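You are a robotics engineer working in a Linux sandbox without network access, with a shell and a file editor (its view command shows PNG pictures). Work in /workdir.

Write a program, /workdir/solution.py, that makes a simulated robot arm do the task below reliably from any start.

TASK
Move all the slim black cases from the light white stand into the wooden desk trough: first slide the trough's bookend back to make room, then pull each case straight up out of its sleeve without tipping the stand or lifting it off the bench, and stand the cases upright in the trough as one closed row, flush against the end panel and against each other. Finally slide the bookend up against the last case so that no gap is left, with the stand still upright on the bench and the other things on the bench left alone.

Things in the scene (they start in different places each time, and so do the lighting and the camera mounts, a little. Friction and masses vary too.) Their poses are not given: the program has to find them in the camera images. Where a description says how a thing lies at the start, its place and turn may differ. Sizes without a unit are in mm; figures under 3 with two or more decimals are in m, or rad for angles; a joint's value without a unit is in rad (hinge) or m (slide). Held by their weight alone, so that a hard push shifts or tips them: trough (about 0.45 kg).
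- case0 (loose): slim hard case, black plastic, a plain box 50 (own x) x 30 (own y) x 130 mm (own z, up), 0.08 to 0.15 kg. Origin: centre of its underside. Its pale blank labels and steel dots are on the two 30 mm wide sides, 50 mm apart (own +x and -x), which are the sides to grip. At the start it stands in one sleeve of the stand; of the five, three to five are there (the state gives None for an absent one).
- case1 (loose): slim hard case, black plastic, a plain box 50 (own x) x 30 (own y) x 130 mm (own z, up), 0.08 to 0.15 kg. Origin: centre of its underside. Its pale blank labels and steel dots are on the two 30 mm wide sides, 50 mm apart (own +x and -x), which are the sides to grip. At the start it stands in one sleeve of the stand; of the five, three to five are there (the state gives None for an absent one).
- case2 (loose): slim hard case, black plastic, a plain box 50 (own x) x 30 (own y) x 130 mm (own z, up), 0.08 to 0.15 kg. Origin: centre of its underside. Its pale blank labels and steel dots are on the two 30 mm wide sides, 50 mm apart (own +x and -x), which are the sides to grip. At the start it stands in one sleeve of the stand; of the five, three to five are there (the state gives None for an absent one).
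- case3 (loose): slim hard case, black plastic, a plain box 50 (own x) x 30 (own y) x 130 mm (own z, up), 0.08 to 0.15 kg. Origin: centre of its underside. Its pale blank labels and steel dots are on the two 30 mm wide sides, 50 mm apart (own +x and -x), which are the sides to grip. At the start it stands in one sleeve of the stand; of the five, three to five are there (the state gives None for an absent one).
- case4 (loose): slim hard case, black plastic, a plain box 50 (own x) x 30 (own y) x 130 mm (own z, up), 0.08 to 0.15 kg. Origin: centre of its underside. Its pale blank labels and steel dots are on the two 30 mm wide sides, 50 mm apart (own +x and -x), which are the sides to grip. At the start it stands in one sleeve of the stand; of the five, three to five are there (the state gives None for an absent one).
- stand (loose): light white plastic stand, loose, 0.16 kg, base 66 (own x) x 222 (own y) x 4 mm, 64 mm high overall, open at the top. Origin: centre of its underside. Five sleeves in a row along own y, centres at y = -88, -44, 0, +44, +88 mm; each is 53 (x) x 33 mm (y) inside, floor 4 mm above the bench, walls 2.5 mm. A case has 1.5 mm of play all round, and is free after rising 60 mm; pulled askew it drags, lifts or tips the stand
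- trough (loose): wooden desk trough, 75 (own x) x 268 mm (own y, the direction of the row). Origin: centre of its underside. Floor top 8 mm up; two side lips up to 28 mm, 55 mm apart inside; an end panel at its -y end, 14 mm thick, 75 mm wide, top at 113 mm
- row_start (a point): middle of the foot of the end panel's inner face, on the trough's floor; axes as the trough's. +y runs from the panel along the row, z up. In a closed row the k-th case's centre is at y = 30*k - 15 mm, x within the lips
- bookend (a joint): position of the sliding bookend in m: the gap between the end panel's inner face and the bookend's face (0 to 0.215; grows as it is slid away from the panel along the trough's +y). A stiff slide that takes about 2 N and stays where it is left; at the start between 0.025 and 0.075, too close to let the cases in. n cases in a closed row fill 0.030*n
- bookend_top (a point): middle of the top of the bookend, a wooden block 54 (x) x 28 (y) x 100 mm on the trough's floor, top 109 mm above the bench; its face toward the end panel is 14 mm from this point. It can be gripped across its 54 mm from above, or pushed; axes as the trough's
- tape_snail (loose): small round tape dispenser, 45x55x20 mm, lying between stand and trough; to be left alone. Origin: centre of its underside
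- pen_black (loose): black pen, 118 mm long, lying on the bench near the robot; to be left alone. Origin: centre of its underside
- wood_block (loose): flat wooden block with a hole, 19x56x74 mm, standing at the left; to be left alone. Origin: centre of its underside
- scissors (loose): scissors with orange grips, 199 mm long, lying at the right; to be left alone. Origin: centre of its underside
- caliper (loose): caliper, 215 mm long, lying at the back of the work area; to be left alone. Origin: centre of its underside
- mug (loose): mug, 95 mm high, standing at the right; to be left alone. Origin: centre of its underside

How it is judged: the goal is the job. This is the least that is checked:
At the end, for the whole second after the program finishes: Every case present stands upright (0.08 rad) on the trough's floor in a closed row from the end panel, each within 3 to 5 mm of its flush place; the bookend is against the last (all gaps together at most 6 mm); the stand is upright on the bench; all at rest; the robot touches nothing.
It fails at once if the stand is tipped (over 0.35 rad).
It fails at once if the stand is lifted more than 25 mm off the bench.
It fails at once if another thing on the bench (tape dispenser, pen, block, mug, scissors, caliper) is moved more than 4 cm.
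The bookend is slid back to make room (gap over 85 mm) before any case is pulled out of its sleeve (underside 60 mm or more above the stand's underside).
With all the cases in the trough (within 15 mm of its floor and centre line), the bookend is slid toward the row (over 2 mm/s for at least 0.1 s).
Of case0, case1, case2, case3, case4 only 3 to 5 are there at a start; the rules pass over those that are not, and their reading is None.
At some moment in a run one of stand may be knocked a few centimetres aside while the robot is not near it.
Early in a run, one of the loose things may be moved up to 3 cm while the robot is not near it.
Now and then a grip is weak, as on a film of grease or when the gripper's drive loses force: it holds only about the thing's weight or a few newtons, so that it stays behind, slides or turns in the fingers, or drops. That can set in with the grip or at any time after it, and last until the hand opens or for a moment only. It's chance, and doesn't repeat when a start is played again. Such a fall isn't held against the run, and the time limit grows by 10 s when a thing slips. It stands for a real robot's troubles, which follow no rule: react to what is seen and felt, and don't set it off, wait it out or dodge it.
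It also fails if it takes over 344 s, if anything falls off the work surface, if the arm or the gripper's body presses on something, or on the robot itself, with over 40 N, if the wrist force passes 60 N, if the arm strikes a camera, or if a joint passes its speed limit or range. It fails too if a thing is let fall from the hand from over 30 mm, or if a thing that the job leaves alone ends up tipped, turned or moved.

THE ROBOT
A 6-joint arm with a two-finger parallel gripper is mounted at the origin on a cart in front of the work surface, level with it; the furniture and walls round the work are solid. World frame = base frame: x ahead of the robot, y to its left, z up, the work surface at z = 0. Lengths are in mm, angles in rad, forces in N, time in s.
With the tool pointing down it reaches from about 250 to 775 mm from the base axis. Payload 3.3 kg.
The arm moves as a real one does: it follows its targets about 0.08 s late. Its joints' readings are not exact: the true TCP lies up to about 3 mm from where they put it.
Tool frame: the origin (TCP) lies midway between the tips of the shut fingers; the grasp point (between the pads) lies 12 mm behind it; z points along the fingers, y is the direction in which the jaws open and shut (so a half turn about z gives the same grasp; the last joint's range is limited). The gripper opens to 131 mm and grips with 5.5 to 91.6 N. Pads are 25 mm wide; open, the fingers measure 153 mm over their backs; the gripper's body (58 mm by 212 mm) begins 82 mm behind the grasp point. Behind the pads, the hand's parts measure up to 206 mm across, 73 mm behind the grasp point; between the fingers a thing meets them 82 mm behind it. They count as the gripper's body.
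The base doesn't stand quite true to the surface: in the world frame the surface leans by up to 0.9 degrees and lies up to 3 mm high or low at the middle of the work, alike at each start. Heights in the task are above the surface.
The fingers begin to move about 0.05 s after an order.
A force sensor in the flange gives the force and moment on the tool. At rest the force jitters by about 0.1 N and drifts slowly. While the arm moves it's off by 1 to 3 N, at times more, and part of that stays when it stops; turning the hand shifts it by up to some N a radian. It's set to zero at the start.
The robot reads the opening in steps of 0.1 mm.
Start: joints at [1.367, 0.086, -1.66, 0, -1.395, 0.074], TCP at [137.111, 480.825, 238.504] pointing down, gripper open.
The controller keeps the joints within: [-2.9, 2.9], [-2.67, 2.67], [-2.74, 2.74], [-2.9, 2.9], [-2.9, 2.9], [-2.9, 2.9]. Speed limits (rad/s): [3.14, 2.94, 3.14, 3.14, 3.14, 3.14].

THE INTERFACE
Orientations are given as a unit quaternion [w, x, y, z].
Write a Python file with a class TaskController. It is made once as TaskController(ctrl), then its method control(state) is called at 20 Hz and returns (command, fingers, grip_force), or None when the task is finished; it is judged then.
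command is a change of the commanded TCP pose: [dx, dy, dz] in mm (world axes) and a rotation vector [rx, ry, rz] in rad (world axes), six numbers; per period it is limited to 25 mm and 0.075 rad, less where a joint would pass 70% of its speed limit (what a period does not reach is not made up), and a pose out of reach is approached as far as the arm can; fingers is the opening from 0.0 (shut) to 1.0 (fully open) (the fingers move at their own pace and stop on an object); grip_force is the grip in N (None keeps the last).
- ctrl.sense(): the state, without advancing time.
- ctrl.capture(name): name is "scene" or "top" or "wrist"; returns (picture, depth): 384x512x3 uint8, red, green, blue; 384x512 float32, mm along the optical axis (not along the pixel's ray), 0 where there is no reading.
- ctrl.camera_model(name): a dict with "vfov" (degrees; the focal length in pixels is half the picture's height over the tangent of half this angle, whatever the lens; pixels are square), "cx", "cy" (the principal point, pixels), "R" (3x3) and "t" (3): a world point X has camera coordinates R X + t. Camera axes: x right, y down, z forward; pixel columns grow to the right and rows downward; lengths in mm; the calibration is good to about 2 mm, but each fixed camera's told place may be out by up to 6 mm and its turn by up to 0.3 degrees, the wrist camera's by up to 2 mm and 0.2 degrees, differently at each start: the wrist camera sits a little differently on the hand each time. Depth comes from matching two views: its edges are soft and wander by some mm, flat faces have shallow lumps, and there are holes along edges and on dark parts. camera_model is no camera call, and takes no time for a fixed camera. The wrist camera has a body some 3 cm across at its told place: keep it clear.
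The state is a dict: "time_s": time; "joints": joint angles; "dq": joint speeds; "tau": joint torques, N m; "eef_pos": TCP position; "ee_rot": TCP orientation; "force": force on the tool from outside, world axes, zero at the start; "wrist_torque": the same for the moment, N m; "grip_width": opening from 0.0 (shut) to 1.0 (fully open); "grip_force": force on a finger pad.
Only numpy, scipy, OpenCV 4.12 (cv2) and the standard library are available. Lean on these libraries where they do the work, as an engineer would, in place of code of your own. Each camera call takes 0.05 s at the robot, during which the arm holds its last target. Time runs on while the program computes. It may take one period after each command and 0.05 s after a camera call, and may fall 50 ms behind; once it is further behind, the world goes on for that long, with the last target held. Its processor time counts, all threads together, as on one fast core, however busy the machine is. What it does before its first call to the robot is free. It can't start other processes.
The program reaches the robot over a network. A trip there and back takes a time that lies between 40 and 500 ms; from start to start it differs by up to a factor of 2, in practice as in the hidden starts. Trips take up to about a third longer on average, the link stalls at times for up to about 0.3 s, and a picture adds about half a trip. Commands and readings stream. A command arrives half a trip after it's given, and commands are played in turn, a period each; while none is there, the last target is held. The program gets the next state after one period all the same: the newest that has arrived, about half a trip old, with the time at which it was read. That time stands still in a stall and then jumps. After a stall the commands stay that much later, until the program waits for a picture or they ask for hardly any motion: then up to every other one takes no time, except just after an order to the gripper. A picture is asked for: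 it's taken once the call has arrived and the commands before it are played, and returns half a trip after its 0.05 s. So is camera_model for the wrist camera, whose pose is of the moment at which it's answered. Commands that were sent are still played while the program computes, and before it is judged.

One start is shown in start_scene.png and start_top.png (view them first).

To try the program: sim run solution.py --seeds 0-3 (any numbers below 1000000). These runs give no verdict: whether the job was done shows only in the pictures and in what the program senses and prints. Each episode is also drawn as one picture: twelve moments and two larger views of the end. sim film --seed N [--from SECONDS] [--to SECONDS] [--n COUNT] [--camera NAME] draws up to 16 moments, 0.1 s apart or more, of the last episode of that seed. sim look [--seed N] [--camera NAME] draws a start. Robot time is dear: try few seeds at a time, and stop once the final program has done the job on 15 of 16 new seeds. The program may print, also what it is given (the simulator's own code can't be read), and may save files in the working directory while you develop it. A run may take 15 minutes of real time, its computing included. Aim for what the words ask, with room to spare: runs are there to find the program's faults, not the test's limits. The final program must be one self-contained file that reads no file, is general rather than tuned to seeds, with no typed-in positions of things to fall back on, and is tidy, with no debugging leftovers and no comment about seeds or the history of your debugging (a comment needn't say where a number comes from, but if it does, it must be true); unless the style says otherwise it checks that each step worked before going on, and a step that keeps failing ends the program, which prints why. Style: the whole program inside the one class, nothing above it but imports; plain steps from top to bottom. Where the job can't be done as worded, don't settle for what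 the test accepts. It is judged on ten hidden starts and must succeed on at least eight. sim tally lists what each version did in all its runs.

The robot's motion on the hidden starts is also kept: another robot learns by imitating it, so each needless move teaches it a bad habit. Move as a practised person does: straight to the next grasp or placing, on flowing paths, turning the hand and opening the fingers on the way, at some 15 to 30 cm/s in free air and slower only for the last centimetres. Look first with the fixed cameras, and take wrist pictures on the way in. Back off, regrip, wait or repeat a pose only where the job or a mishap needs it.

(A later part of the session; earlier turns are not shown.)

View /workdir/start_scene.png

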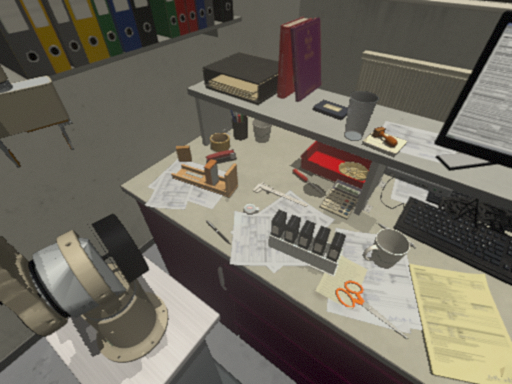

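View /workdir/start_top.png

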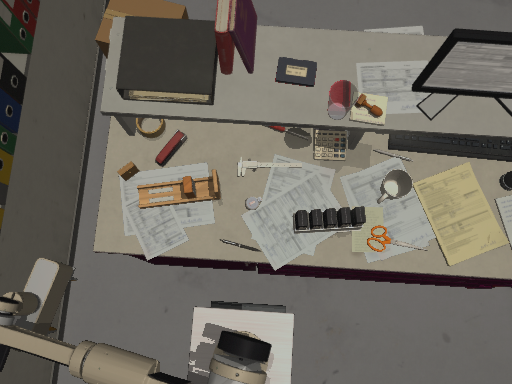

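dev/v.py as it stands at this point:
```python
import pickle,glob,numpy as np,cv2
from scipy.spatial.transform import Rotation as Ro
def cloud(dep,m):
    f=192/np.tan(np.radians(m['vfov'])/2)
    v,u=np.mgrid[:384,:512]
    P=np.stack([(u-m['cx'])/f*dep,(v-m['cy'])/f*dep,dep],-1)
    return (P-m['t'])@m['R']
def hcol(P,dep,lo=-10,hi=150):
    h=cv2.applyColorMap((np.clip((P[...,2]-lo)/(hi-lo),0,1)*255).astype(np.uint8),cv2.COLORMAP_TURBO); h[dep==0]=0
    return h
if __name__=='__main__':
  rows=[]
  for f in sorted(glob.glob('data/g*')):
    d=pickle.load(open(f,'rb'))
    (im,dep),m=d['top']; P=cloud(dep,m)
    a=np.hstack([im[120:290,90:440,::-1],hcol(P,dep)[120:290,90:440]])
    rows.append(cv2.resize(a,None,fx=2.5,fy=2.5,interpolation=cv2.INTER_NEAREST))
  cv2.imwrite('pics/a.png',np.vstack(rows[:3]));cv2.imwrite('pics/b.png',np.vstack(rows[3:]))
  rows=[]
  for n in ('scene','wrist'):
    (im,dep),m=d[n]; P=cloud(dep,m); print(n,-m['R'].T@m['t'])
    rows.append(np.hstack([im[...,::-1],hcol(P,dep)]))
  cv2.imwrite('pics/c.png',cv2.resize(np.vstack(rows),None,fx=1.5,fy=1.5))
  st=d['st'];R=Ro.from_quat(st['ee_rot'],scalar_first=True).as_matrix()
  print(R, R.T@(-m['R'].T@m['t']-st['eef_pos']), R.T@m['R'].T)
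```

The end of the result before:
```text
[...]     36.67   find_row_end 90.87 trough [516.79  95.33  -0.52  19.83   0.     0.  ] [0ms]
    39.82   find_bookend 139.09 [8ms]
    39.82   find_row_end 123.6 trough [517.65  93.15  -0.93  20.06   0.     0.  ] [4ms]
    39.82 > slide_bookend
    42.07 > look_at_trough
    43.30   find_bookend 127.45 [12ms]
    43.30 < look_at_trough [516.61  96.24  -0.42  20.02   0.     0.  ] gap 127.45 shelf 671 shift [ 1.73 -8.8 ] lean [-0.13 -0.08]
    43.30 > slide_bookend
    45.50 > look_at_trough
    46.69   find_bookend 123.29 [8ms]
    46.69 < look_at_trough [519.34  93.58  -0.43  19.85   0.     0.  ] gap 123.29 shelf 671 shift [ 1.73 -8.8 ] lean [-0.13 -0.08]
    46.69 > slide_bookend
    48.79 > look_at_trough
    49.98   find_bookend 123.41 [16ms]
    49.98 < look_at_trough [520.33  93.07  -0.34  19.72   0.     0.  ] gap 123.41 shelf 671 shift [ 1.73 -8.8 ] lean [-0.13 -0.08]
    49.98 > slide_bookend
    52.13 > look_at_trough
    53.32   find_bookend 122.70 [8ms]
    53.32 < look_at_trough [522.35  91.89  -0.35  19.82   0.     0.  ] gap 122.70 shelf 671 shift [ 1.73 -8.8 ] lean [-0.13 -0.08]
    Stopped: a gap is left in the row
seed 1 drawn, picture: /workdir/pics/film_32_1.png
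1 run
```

View /workdir/pics/film_32_1.png

```bash
cd /workdir; cat > dev/L.py <<'E'
import sys;sys.path.insert(0,'/workdir');sys.path.insert(0,'/workdir/dev')
from v import *
np.set_printoptions(suppress=True,precision=1,linewidth=200,floatmode='fixed')
def load(s):
    f=open('/workdir/runs/s%s.pkl'%s,'rb');R=[]
    while 1:
        try:R.append(pickle.load(f))
        except Exception:return R
if __name__=='__main__':
    R=load(sys.argv[1]);a,b=float(sys.argv[3]),float(sys.argv[4])
    if sys.argv[2]=='log':
        k=int(sys.argv[5]) if len(sys.argv)>5 else 1
        for r in [r for r in R if r[0]=='st'][::k]:
            st=r[1]
            if a<=st['time_s']<=b:print('%.2f'%st['time_s'],np.r_[r[2][:3],np.degrees(r[2][3:5])],'err',st['eef_pos']-r[5],'F',st['force'],'w %.0f %.1f %.1f'%(r[3],st['grip_width']*131,st['grip_force']))
    else:
        I=[]
        for r in R:
            if r[0]=='pic' and a<=r[3]['time_s']<=b and (sys.argv[2]=='all' or r[1]==sys.argv[2]):
                im=r[2][0][...,::-1].copy()
                if r[1]=='top':im=cv2.resize(im[80:330,90:423],(512,384))
                im=(255*(im/255.)**.7).astype(np.uint8)
                cv2.putText(im,'%.1f dq %.3f'%(r[3]['time_s'],abs(r[3]['dq']).max()),(5,375),0,.7,(0,255,255),2);I.append(im)
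        while len(I)%4:I.append(I[0]*0)
        cv2.imwrite('/workdir/pics/a.png',np.vstack([np.hstack(I[i:i+4]) for i in range(0,len(I),4)]))
E
python3 dev/L.py 1 wrist 0 60; python3 dev/L.py 1 log 2.6 5.6 2; python3 dev/L.py 1 log 27.6 30 1;python3 dev/L.py 1 log 36.6 46 2
```

View /workdir/pics/a.png

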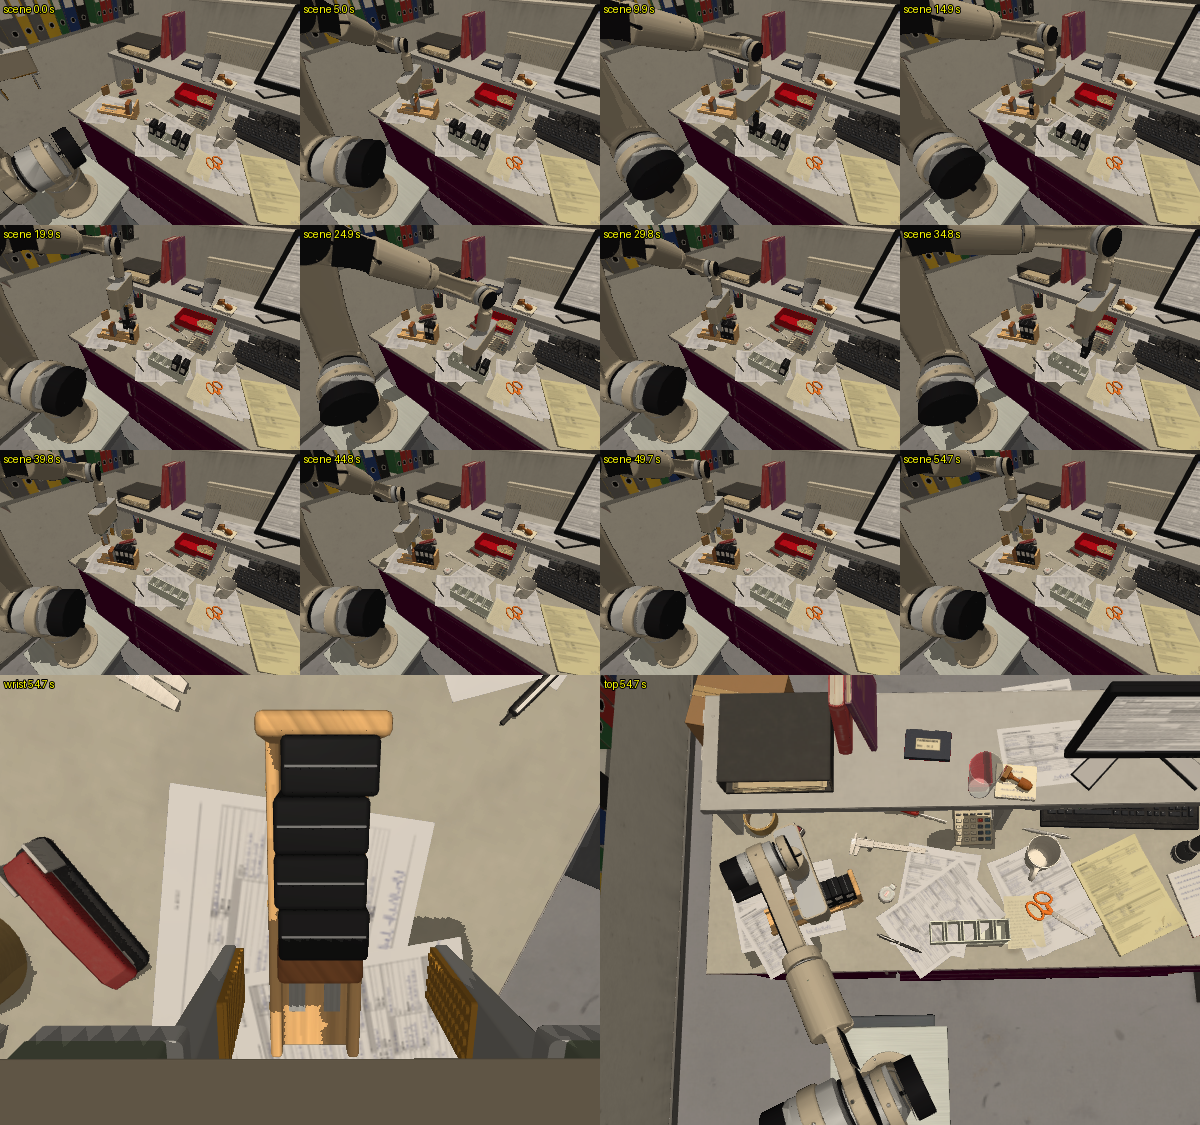

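```text
2.78 [496.7 145.7 175.7  22.8  -0.0] err [-1.2  1.7  9.3] F [-5.1  3.9  0.1] w 80 80.0 0.0
2.88 [498.3 142.5 156.1  21.6  -0.0] err [-2.3  5.1 28.7] F [-5.9  3.7  0.5] w 80 80.0 0.0
2.98 [499.9 139.3 133.5  20.3  -0.0] err [-0.5  8.9 47.4] F [-5.5  4.0  2.4] w 80 80.0 0.0
3.08 [500.5 138.1 117.9  19.8  -0.0] err [ 1.2  7.6 45.8] F [-5.1  3.5  0.2] w 80 80.0 0.0
3.18 [500.5 138.0 106.1  19.8   0.0] err [ 1.1  3.6 33.2] F [-4.9  3.2 -1.2] w 80 80.0 0.0
3.28 [500.5 138.0  95.8  19.8   0.0] err [ 0.6  1.3 24.7] F [-4.5  3.8 -1.4] w 80 80.0 0.0
3.38 [500.5 138.0  90.1  19.8   0.0] err [ 1.1  1.1 18.4] F [-4.9  2.7 -0.3] w 80 80.0 0.0
3.48 [500.5 138.0  89.0  19.8   0.0] err [1.1 1.1 9.4] F [-4.2  3.9 -0.7] w 80 80.0 0.0
3.58 [500.5 138.0  89.0  19.8   0.0] err [0.2 0.6 2.2] F [-5.2  3.5 -1.5] w 0 80.0 0.0
3.68 [500.5 138.0  89.0  19.8   0.0] err [0.0 0.4 0.3] F [-4.9  3.6 -0.5] w 0 79.6 0.0
3.78 [500.5 138.0  89.0  19.8   0.0] err [0.2 0.3 0.3] F [-4.9  3.7 -0.1] w 0 63.8 0.0
3.88 [500.5 138.2  88.7  19.8   0.0] err [0.5 0.1 0.5] F [-5.5  3.8  0.3] w 0 53.9 7.0
3.98 [499.5 140.9  87.9  19.8   0.0] err [ 1.5 -2.5  1.4] F [-5.4  4.2  0.7] w 0 53.9 7.0
4.08 [496.9 148.2  87.1  19.8   0.0] err [ 4.1 -9.9  2.2] F [-5.4  4.0  0.8] w 0 53.9 7.0
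4.18 [493.3 158.1  86.6  19.8   0.0] err [  7.4 -19.3   2.6] F [-5.5 -0.0 10.2] w 0 54.0 7.0
4.28 [489.7 168.1  86.2  19.8   0.0] err [  9.1 -24.0   2.6] F [-7.5 -0.5 13.5] w 0 54.0 7.0
4.38 [486.1 178.1  85.7  19.8   0.0] err [  9.2 -24.6   2.2] F [-7.5  0.3 14.4] w 0 54.0 7.0
4.48 [482.5 188.2  85.2  19.8   0.0] err [  9.0 -24.5   2.1] F [-8.0 -0.0 14.1] w 0 54.0 7.0
4.58 [478.9 198.2  84.8  19.8   0.0] err [  8.8 -24.4   2.2] F [-8.6 -1.2 16.0] w 0 54.0 7.0
4.68 [475.3 208.3  84.3  19.8   0.0] err [  8.9 -24.3   2.6] F [-7.1 -0.7 10.3] w 0 54.0 7.0
4.78 [471.7 218.3  83.9  19.8   0.0] err [  9.5 -24.0   2.9] F [-4.5  0.6  5.7] w 0 54.0 7.0
4.88 [468.1 228.2  83.4  19.8   0.0] err [  9.3 -23.9   3.0] F [-3.9  0.9 14.3] w 0 54.0 7.0
4.98 [465.2 236.3  83.0  19.8   0.0] err [  8.5 -22.0   2.6] F [-2.4  1.1 14.9] w 0 54.0 7.0
5.08 [463.5 241.0  82.5  19.8   0.0] err [  6.5 -16.9   2.6] F [-3.0  2.8 14.1] w 0 54.0 7.0
5.18 [462.7 243.2  82.1  19.8   0.0] err [  4.1 -10.6   2.4] F [-2.4  2.7 14.7] w 0 54.0 7.0
5.28 [462.4 244.0  82.0  19.8   0.0] err [ 2.4 -6.1  2.0] F [-3.0  2.4 13.4] w 0 53.9 7.0
5.38 [462.4 244.0  82.0  19.8   0.0] err [ 1.5 -3.6  1.6] F [-2.8  2.2 13.9] w 74 53.9 7.0
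5.48 [462.4 244.0  82.0  19.8   0.0] err [ 1.2 -2.8  1.4] F [-2.9  2.4 14.7] w 74 53.9 7.0
5.58 [462.4 244.0  82.0  19.8   0.0] err [ 0.9 -2.7  1.0] F [-5.2  3.4 -0.1] w 74 60.4 0.0
27.73 [488.6 178.6 257.7  19.8   0.0] err [-0.3  0.2  4.1] F [-4.8  3.7 -1.4] w 0 50.0 15.9
27.77 [488.5 178.5 253.9  19.8   0.0] err [-0.0  0.3  7.9] F [-5.0  3.5 -1.1] w 0 50.0 15.9
27.82 [488.3 178.3 247.8  19.9   0.1] err [ 0.3  0.6 14.1] F [-5.2  3.6 -0.5] w 0 50.0 15.9
27.88 [488.1 178.1 239.7  19.9   0.1] err [ 0.8  1.0 21.9] F [-5.4  3.4 -1.5] w 0 50.0 15.9
27.93 [488.1 177.8 230.8  19.9   0.2] err [ 1.7  1.7 30.2] F [-5.2  3.5  0.4] w 0 50.0 15.9
27.98 [488.1 177.4 221.8  19.9   0.2] err [ 2.4  2.4 36.6] F [-4.7  3.4  0.7] w 0 50.0 15.9
28.02 [488.3 177.0 213.0  19.9   0.2] err [ 2.4  2.8 39.9] F [-4.3  4.5  0.6] w 0 50.0 15.9
28.07 [488.4 176.6 204.2  19.9   0.2] err [ 1.7  2.8 40.6] F [-4.1  4.2 -0.2] w 0 50.0 15.9
28.12 [488.5 176.2 195.5  19.9   0.2] err [ 0.9  2.5 39.8] F [-4.1  4.1  0.0] w 0 50.0 15.9
28.18 [488.7 175.8 186.7  19.9   0.2] err [ 0.2  2.2 38.9] F [-5.5  4.1 -1.4] w 0 50.0 15.9
28.23 [488.8 175.4 178.0  19.9   0.2] err [-0.2  2.0 38.2] F [-4.1  4.0 -0.6] w 0 50.0 15.9
28.27 [489.0 175.0 169.2  19.9   0.2] err [-0.3  1.9 38.0] F [-5.1  1.9 -1.6] w 0 50.0 15.9
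28.32 [489.1 174.7 160.5  19.9   0.2] err [-0.2  2.0 38.0] F [-4.2  2.5 -1.0] w 0 50.0 15.9
28.38 [489.2 174.3 151.9  19.9   0.2] err [-0.1  2.0 37.9] F [-5.0  2.9 -1.3] w 0 50.0 15.9
28.43 [489.4 173.9 143.9  19.9   0.2] err [-0.0  2.0 37.3] F [-4.9  2.7 -0.8] w 0 50.0 15.9
28.48 [489.5 173.6 136.8  19.9   0.2] err [ 0.0  1.9 35.6] F [-3.9  3.4 -0.3] w 0 50.0 15.9
28.52 [489.6 173.4 130.9  19.9   0.2] err [ 0.1  1.7 32.8] F [-4.2  3.1 -0.1] w 0 50.0 15.9
28.57 [489.6 173.3 125.9  19.9   0.2] err [ 0.1  1.5 29.1] F [-4.6  2.9 -0.7] w 0 50.0 15.9
28.62 [489.7 173.1 121.5  19.9   0.2] err [ 0.1  1.2 25.3] F [-5.4  2.9 -2.1] w 0 50.0 15.9
28.68 [489.7 173.0 117.2  19.9   0.2] err [-0.0  0.9 22.0] F [-5.0  3.1 -1.8] w 0 50.0 15.9
28.73 [489.7 172.9 113.0  19.9   0.2] err [-0.2  0.8 19.6] F [-5.6  3.5 -1.4] w 0 50.0 15.9
28.77 [489.8 172.8 108.9  19.9   0.2] err [-0.3  0.8 18.3] F [-4.4  3.5 -0.8] w 0 50.0 15.9
28.82 [489.9 172.5 105.3  19.9   0.2] err [-0.3  1.0 17.4] F [-5.0  4.2 -1.7] w 0 50.0 15.9
28.88 [490.0 172.2 102.5  19.9   0.2] err [-0.1  1.2 16.1] F [-4.5  3.7 -0.5] w 0 50.0 15.9
28.93 [490.1 171.8 100.7  19.9   0.2] err [ 0.0  1.6 14.0] F [-5.3  3.6 -0.7] w 0 50.0 15.9
28.98 [490.4 171.2  99.8  19.9   0.2] err [-0.0  2.0 10.9] F [-4.5  4.0 -0.8] w 0 50.0 15.9
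29.02 [490.6 170.6  99.3  19.9   0.2] err [-0.3  2.3  7.5] F [-4.3  3.8 -1.3] w 0 50.0 15.9
29.07 [490.8 170.0  99.0  19.9   0.2] err [-0.7  2.5  4.6] F [-4.6  3.4 -1.7] w 0 50.0 15.9
29.12 [490.9 169.6  98.5  19.9   0.2] err [-1.0  2.3  2.7] F [-4.7  4.2 -2.2] w 0 50.0 15.9
29.18 [491.0 169.4  98.0  19.9   0.2] err [-1.0  2.0  1.9] F [-5.3  3.8 -1.6] w 0 50.0 15.9
29.23 [491.1 169.3  97.5  19.9   0.2] err [-0.7  1.5  2.0] F [-5.5  4.0 -1.7] w 0 50.0 15.9
29.27 [491.1 169.2  97.1  19.9   0.2] err [-0.2  1.1  2.3] F [-5.1  3.8 -1.1] w 0 50.0 15.9
29.32 [491.1 169.2  96.9  19.9   0.2] err [0.3 0.7 2.6] F [-5.5  3.1 -1.4] w 0 50.0 15.9
29.38 [491.1 169.2  96.8  19.9   0.2] err [0.6 0.5 2.5] F [-5.1  4.2 -0.7] w 0 50.0 15.9
29.43 [491.1 169.2  96.7  19.9   0.2] err [0.6 0.3 2.0] F [-5.1  3.8 -0.9] w 0 50.0 15.9
29.48 [491.1 169.2  96.7  19.9   0.2] err [0.4 0.2 1.4] F [-5.1  4.0 -1.3] w 74 50.0 15.9
29.52 [491.1 169.2  96.7  19.9   0.2] err [0.2 0.2 0.9] F [-5.0  3.9 -1.2] w 74 50.0 15.9
29.76 [491.1 169.2  97.1  19.9   0.2] err [0.2 0.2 0.3] F [-4.6  3.6  0.2] w 74 70.0 0.0
29.81 [491.1 169.2  98.7  19.9   0.2] err [ 0.2  0.2 -1.3] F [-4.8  3.8  0.4] w 74 72.6 0.0
29.86 [491.1 169.2 102.3  19.9   0.2] err [ 0.2  0.2 -5.0] F [-4.5  3.8  0.5] w 74 73.5 0.0
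29.91 [491.1 169.2 108.5  19.9   0.2] err [  0.2   0.2 -11.1] F [-4.5  3.7  0.4] w 74 73.9 0.0
29.96 [491.1 169.2 116.7  19.9   0.2] err [  0.2   0.2 -19.3] F [-4.6  3.8  0.2] w 74 74.0 0.0
36.73 [477.7 206.6 257.6  19.9   0.0] err [-0.6  0.4  4.1] F [-4.5  3.6 -0.6] w 0 49.8 16.0
36.83 [477.2 206.3 247.5  19.9   0.1] err [ 0.3  0.9 14.1] F [-5.1  3.2 -0.9] w 0 49.8 16.0
36.92 [476.8 205.7 230.5  19.8   0.1] err [ 1.9  2.1 30.4] F [-4.7  3.3  0.5] w 0 49.8 16.0
37.02 [476.9 205.0 212.7  19.8   0.1] err [ 2.5  3.2 40.1] F [-5.3  3.8  1.7] w 0 49.8 16.0
37.12 [477.2 204.2 195.2  19.8   0.1] err [ 0.8  2.7 39.9] F [-5.3  2.9 -1.6] w 0 49.8 16.0
37.23 [477.5 203.4 177.7  19.8   0.1] err [-0.3  2.1 38.3] F [-5.1  3.5 -0.5] w 0 49.8 16.0
37.33 [477.8 202.6 160.2  19.8   0.1] err [-0.3  2.1 38.1] F [-5.1  4.3 -0.2] w 0 49.8 16.0
37.42 [478.0 201.9 143.5  19.8   0.1] err [-0.1  2.1 37.3] F [-4.2  4.9  0.5] w 0 49.8 16.0
37.52 [478.2 201.4 130.5  19.8   0.1] err [ 0.0  1.8 32.8] F [-4.2  3.7 -1.2] w 0 49.8 16.0
37.62 [478.3 201.1 121.2  19.8   0.1] err [ 0.0  1.3 25.3] F [-4.2  4.7 -0.5] w 0 49.8 16.0
37.73 [478.4 200.8 112.7  19.8   0.1] err [-0.2  0.7 19.7] F [-4.5  4.4 -1.7] w 0 49.8 16.0
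37.83 [478.5 200.5 104.9  19.8   0.1] err [-0.1  0.6 17.5] F [-5.0  3.6 -0.4] w 0 49.8 16.0
37.92 [478.8 199.7 100.4  19.8   0.1] err [ 0.1  1.4 14.0] F [-5.3  3.9 -0.0] w 0 49.8 16.0
38.02 [479.2 198.5  99.0  19.8   0.1] err [-0.3  2.3  7.6] F [-5.4  3.3 -0.9] w 0 49.8 16.0
38.12 [479.6 197.6  98.2  19.8   0.1] err [-0.9  2.3  2.7] F [-5.4  3.8 -1.0] w 0 49.8 16.0
38.23 [479.7 197.2  97.2  19.8   0.1] err [-0.6  1.5  1.9] F [-4.2  3.7 -1.3] w 0 49.8 16.0
38.33 [479.7 197.2  96.5  19.8   0.1] err [0.2 0.7 2.5] F [-4.6  3.4 -0.6] w 0 49.8 16.0
38.42 [479.7 197.2  96.4  19.8   0.1] err [0.5 0.4 2.0] F [-4.5  3.8 -0.7] w 0 49.8 16.0
38.52 [479.7 197.2  96.4  19.8   0.1] err [0.3 0.2 0.9] F [-4.8  4.0 -0.5] w 74 49.8 16.0
38.62 [479.7 197.2  96.4  19.8   0.1] err [0.1 0.2 0.5] F [-4.7  3.9  0.3] w 74 50.2 0.0
38.73 [479.7 197.2  96.8  19.8   0.1] err [0.1 0.2 0.1] F [-4.8  3.9  0.3] w 80 65.8 0.0
38.83 [479.7 197.2 102.0  19.8   0.1] err [ 0.2  0.2 -5.2] F [-4.5  4.0  0.2] w 80 73.0 0.0
38.92 [479.7 197.2 116.4  19.8   0.1] err [  0.2   0.2 -19.5] F [-4.6  3.5  0.3] w 80 77.8 0.0
39.02 [479.7 197.2 135.7  19.8   0.1] err [ -1.0  -0.4 -38.2] F [-5.1  4.7 -1.7] w 80 79.8 0.0
39.12 [479.5 197.6 155.0  19.8   0.1] err [ -3.3  -2.0 -46.5] F [-5.6  3.5 -2.0] w 80 80.0 0.0
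39.23 [477.3 204.2 170.2  19.8   0.1] err [  0.6  -7.7 -41.1] F [-5.1  5.2  0.5] w 80 80.0 0.0
39.33 [471.9 219.5 177.4  19.8   0.1] err [  7.0 -22.6 -27.5] F [-6.1  5.8 -0.3] w 80 80.0 0.0
39.42 [467.8 231.2 179.2  19.8   0.0] err [ 10.5 -30.3 -12.6] F [-4.6  2.4  0.0] w 80 80.0 0.0
39.52 [466.9 233.6 179.5  19.8   0.0] err [  6.8 -18.3  -3.6] F [-5.1  3.6  0.4] w 80 80.0 0.0
39.62 [466.9 233.7 179.0  19.8   0.0] err [ 1.7 -4.0  0.2] F [-4.7  4.6  0.6] w 80 80.0 0.0
39.85 [466.5 234.5 172.1  19.9   0.0] err [-0.1 -0.3  8.0] F [-5.0  3.5 -0.4] w 80 80.0 0.0
40.02 [465.5 236.7 153.6  19.9   0.0] err [ 1.2 -2.6 26.9] F [-5.0  3.3 -0.6] w 80 80.0 0.0
40.12 [464.5 238.9 132.2  20.0   0.0] err [ 2.2 -4.9 48.0] F [-5.4  3.7  0.3] w 80 80.0 0.0
40.22 [464.1 239.7 116.9  20.1   0.0] err [ 3.7 -5.0 59.9] F [-4.9  4.6  2.2] w 80 80.0 0.0
40.32 [464.1 239.8 105.2  20.1   0.0] err [ 4.5 -2.5 55.6] F [-4.0  3.9  2.0] w 80 80.0 0.0
40.42 [464.1 239.8  94.9  20.1   0.0] err [ 1.9 -1.2 42.7] F [-3.9  3.8  0.1] w 80 80.0 0.0
40.52 [464.1 239.8  89.2  20.1   0.0] err [ 0.2 -0.7 30.3] F [-4.9  3.9 -1.8] w 80 80.0 0.0
40.62 [464.1 239.8  88.1  20.1   0.0] err [ 0.7 -0.1 19.5] F [-4.6  3.2 -0.9] w 80 80.0 0.0
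40.72 [464.1 239.8  88.1  20.1   0.0] err [0.8 0.1 9.3] F [-4.6  3.6 -1.0] w 0 80.0 0.0
40.82 [464.1 239.8  88.1  20.1   0.0] err [ 0.1 -0.2  2.1] F [-4.7  3.6 -0.3] w 0 80.0 0.0
40.92 [464.1 239.8  88.1  20.1   0.0] err [-0.0 -0.1  0.2] F [-4.6  3.8  0.1] w 0 79.6 0.0
41.02 [464.1 239.8  88.1  20.1   0.0] err [0.1 0.1 0.2] F [-4.8  3.9  0.5] w 0 63.8 0.0
41.12 [464.2 239.6  87.8  20.1   0.0] err [0.0 0.3 0.5] F [-5.8  2.5  2.1] w 0 53.9 7.0
41.22 [465.1 237.0  86.3  20.1   0.0] err [-1.0  2.9  2.0] F [-5.9  2.5  1.7] w 0 53.9 7.0
41.32 [467.5 230.5  83.8  20.1   0.0] err [-3.3  9.4  4.5] F [-6.0  2.4  1.9] w 0 53.9 7.0
41.42 [469.7 224.4  82.1  20.1   0.0] err [-5.6 15.5  6.2] F [-7.2  2.3  7.1] w 0 53.9 7.0
41.52 [470.9 221.2  81.4  20.1   0.0] err [-6.6 18.3  6.6] F [-10.8   4.0  15.0] w 0 54.0 7.0
41.62 [471.4 219.8  81.1  20.1   0.0] err [-5.4 15.2  5.3] F [-11.6   4.6  13.5] w 0 54.0 7.0
41.72 [471.5 219.5  81.1  20.1   0.0] err [-3.1  9.2  3.7] F [-10.9   4.0  13.9] w 0 54.0 7.0
41.82 [471.5 219.5  81.1  20.1   0.0] err [-1.6  5.2  2.9] F [-10.9   3.3  14.4] w 74 54.0 7.0
41.92 [471.5 219.5  81.1  20.1   0.0] err [-1.0  3.6  2.7] F [-11.6   4.8  14.2] w 74 54.0 7.0
42.02 [471.5 219.5  81.1  20.1   0.0] err [-0.2  3.5  2.2] F [-5.2  4.0 -0.4] w 74 60.4 0.0
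42.12 [471.5 219.5  83.1  20.1   0.0] err [-0.3  2.8 -0.6] F [-4.9  3.4  0.2] w 74 72.1 0.0
42.22 [471.5 219.5  93.6  20.1   0.0] err [ -0.1   1.9 -11.5] F [-5.2  3.8  0.2] w 74 73.7 0.0
42.32 [471.5 219.5 112.4  20.1   0.0] err [  0.2   1.2 -30.5] F [-4.6  3.8  0.5] w 74 74.0 0.0
42.42 [471.5 219.5 133.3  20.1   0.0] err [ -1.2  -0.1 -50.7] F [-5.1  4.0 -2.2] w 74 74.0 0.0
42.52 [471.7 219.1 154.0  20.1   0.0] err [ -3.9  -1.5 -60.0] F [-4.0  2.9 -2.0] w 74 74.0 0.0
42.62 [473.6 213.9 173.0  20.1   0.0] err [ -4.1   4.6 -57.4] F [-4.9  4.0  0.0] w 74 74.0 0.0
42.72 [478.6 200.0 188.7  20.1   0.0] err [ -8.2  19.0 -50.7] F [-4.4  3.9  1.7] w 74 74.0 0.0
42.82 [483.7 186.1 199.0  20.1   0.0] err [-12.5  31.5 -40.4] F [-4.7  5.3  0.3] w 74 74.0 0.0
42.92 [485.6 180.9 202.8  20.1   0.0] err [-11.1  28.8 -26.1] F [-5.5  5.1 -0.0] w 74 74.0 0.0
43.02 [485.8 180.5 203.1  20.1   0.0] err [ -5.6  14.4 -12.1] F [-5.5  2.3  0.5] w 74 74.0 0.0
43.35 [485.2 182.0 201.0  20.1   0.0] err [ 0.7 -2.4  1.5] F [-5.0  3.8 -0.2] w 74 74.0 0.0
43.45 [482.6 189.3 190.3  20.0   0.0] err [ 3.3 -9.8 12.2] F [-4.9  4.0 -0.6] w 74 74.0 0.0
43.55 [477.8 202.6 171.1  20.0   0.0] err [  7.7 -22.1  31.3] F [-5.9  3.0  0.3] w 74 74.0 0.0
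43.65 [472.6 217.0 150.0  20.0   0.0] err [ 13.0 -28.8  47.1] F [-3.5  1.8  3.7] w 74 74.0 0.0
43.75 [468.7 227.7 131.4  20.0   0.0] err [ 12.2 -27.0  48.1] F [-5.1  2.6  2.4] w 74 74.0 0.0
43.85 [467.3 231.7 117.3  20.0   0.0] err [  7.3 -16.7  39.6] F [-4.6  4.3 -0.5] w 74 74.0 0.0
43.95 [467.2 232.0 105.7  20.0   0.0] err [ 2.5 -5.4 31.2] F [-4.1  4.3  0.1] w 74 74.0 0.0
44.05 [467.2 232.0  95.4  20.0   0.0] err [ 0.5 -0.0 26.2] F [-5.5  4.6  0.5] w 74 74.0 0.0
44.15 [467.2 232.0  89.7  20.0   0.0] err [ 0.7  0.7 19.8] F [-4.8  4.0  0.0] w 74 74.0 0.0
44.25 [467.2 232.0  88.6  20.0   0.0] err [0.4 0.6 9.8] F [-5.3  3.7 -0.6] w 74 74.0 0.0
44.35 [467.2 232.0  88.6  20.0   0.0] err [-0.3  0.2  2.2] F [-5.1  3.7 -0.7] w 0 74.0 0.0
44.45 [467.2 232.0  88.6  20.0   0.0] err [-0.3  0.2  0.3] F [-4.9  3.8  0.2] w 0 73.7 0.0
44.55 [467.2 232.0  88.6  20.0   0.0] err [-0.1  0.2  0.3] F [-4.8  3.7  0.3] w 0 57.8 0.0
44.65 [467.2 231.9  88.3  20.0   0.0] err [-0.1  0.3  0.6] F [-5.4  3.4  0.7] w 0 53.9 7.0
44.75 [467.5 230.9  86.4  20.0   0.0] err [-0.5  1.3  2.4] F [-5.6  3.5  0.7] w 0 53.9 7.0
44.85 [468.4 228.4  83.7  20.0   0.0] err [-1.4  3.8  5.1] F [-7.2  2.3  1.7] w 0 53.9 7.0
44.95 [469.5 225.5  82.2  20.0   0.0] err [-2.4  6.7  6.5] F [-12.1   2.8  14.0] w 0 53.9 7.0
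45.05 [470.3 223.4  81.7  20.0   0.0] err [-2.1  7.8  5.4] F [-11.3   5.0  13.9] w 0 53.9 7.0
45.15 [470.5 222.7  81.6  20.0   0.0] err [-1.1  6.4  3.7] F [-10.6   8.2  13.5] w 0 54.0 7.0
45.25 [470.6 222.6  81.6  20.0   0.0] err [0.2 4.8 3.2] F [-8.8  9.0 13.8] w 74 54.0 7.0
45.35 [470.6 222.6  81.6  20.0   0.0] err [0.9 4.0 3.2] F [-8.3  9.2 13.3] w 74 54.0 7.0
45.45 [470.6 222.6  81.6  20.0   0.0] err [0.7 3.4 2.5] F [-4.9  3.3 -0.1] w 74 60.4 0.0
45.55 [470.6 222.6  83.6  20.0   0.0] err [-0.2  2.1 -0.9] F [-4.9  3.4 -0.1] w 74 72.1 0.0
45.65 [470.6 222.6  94.0  20.0   0.0] err [ -0.2   1.4 -11.8] F [-5.0  3.7 -0.0] w 74 73.7 0.0
45.75 [470.6 222.6 112.7  20.0   0.0] err [ -0.0   1.0 -30.5] F [-4.0  3.7  0.1] w 74 74.0 0.0
45.85 [470.6 222.6 133.5  20.0   0.0] err [ -3.5  -1.2 -46.8] F [-6.0  3.2 -2.9] w 74 74.0 0.0
45.95 [470.7 222.3 154.1  20.0   0.0] err [ -3.4  -0.9 -49.5] F [-4.2  2.9 -0.9] w 74 74.0 0.0
```

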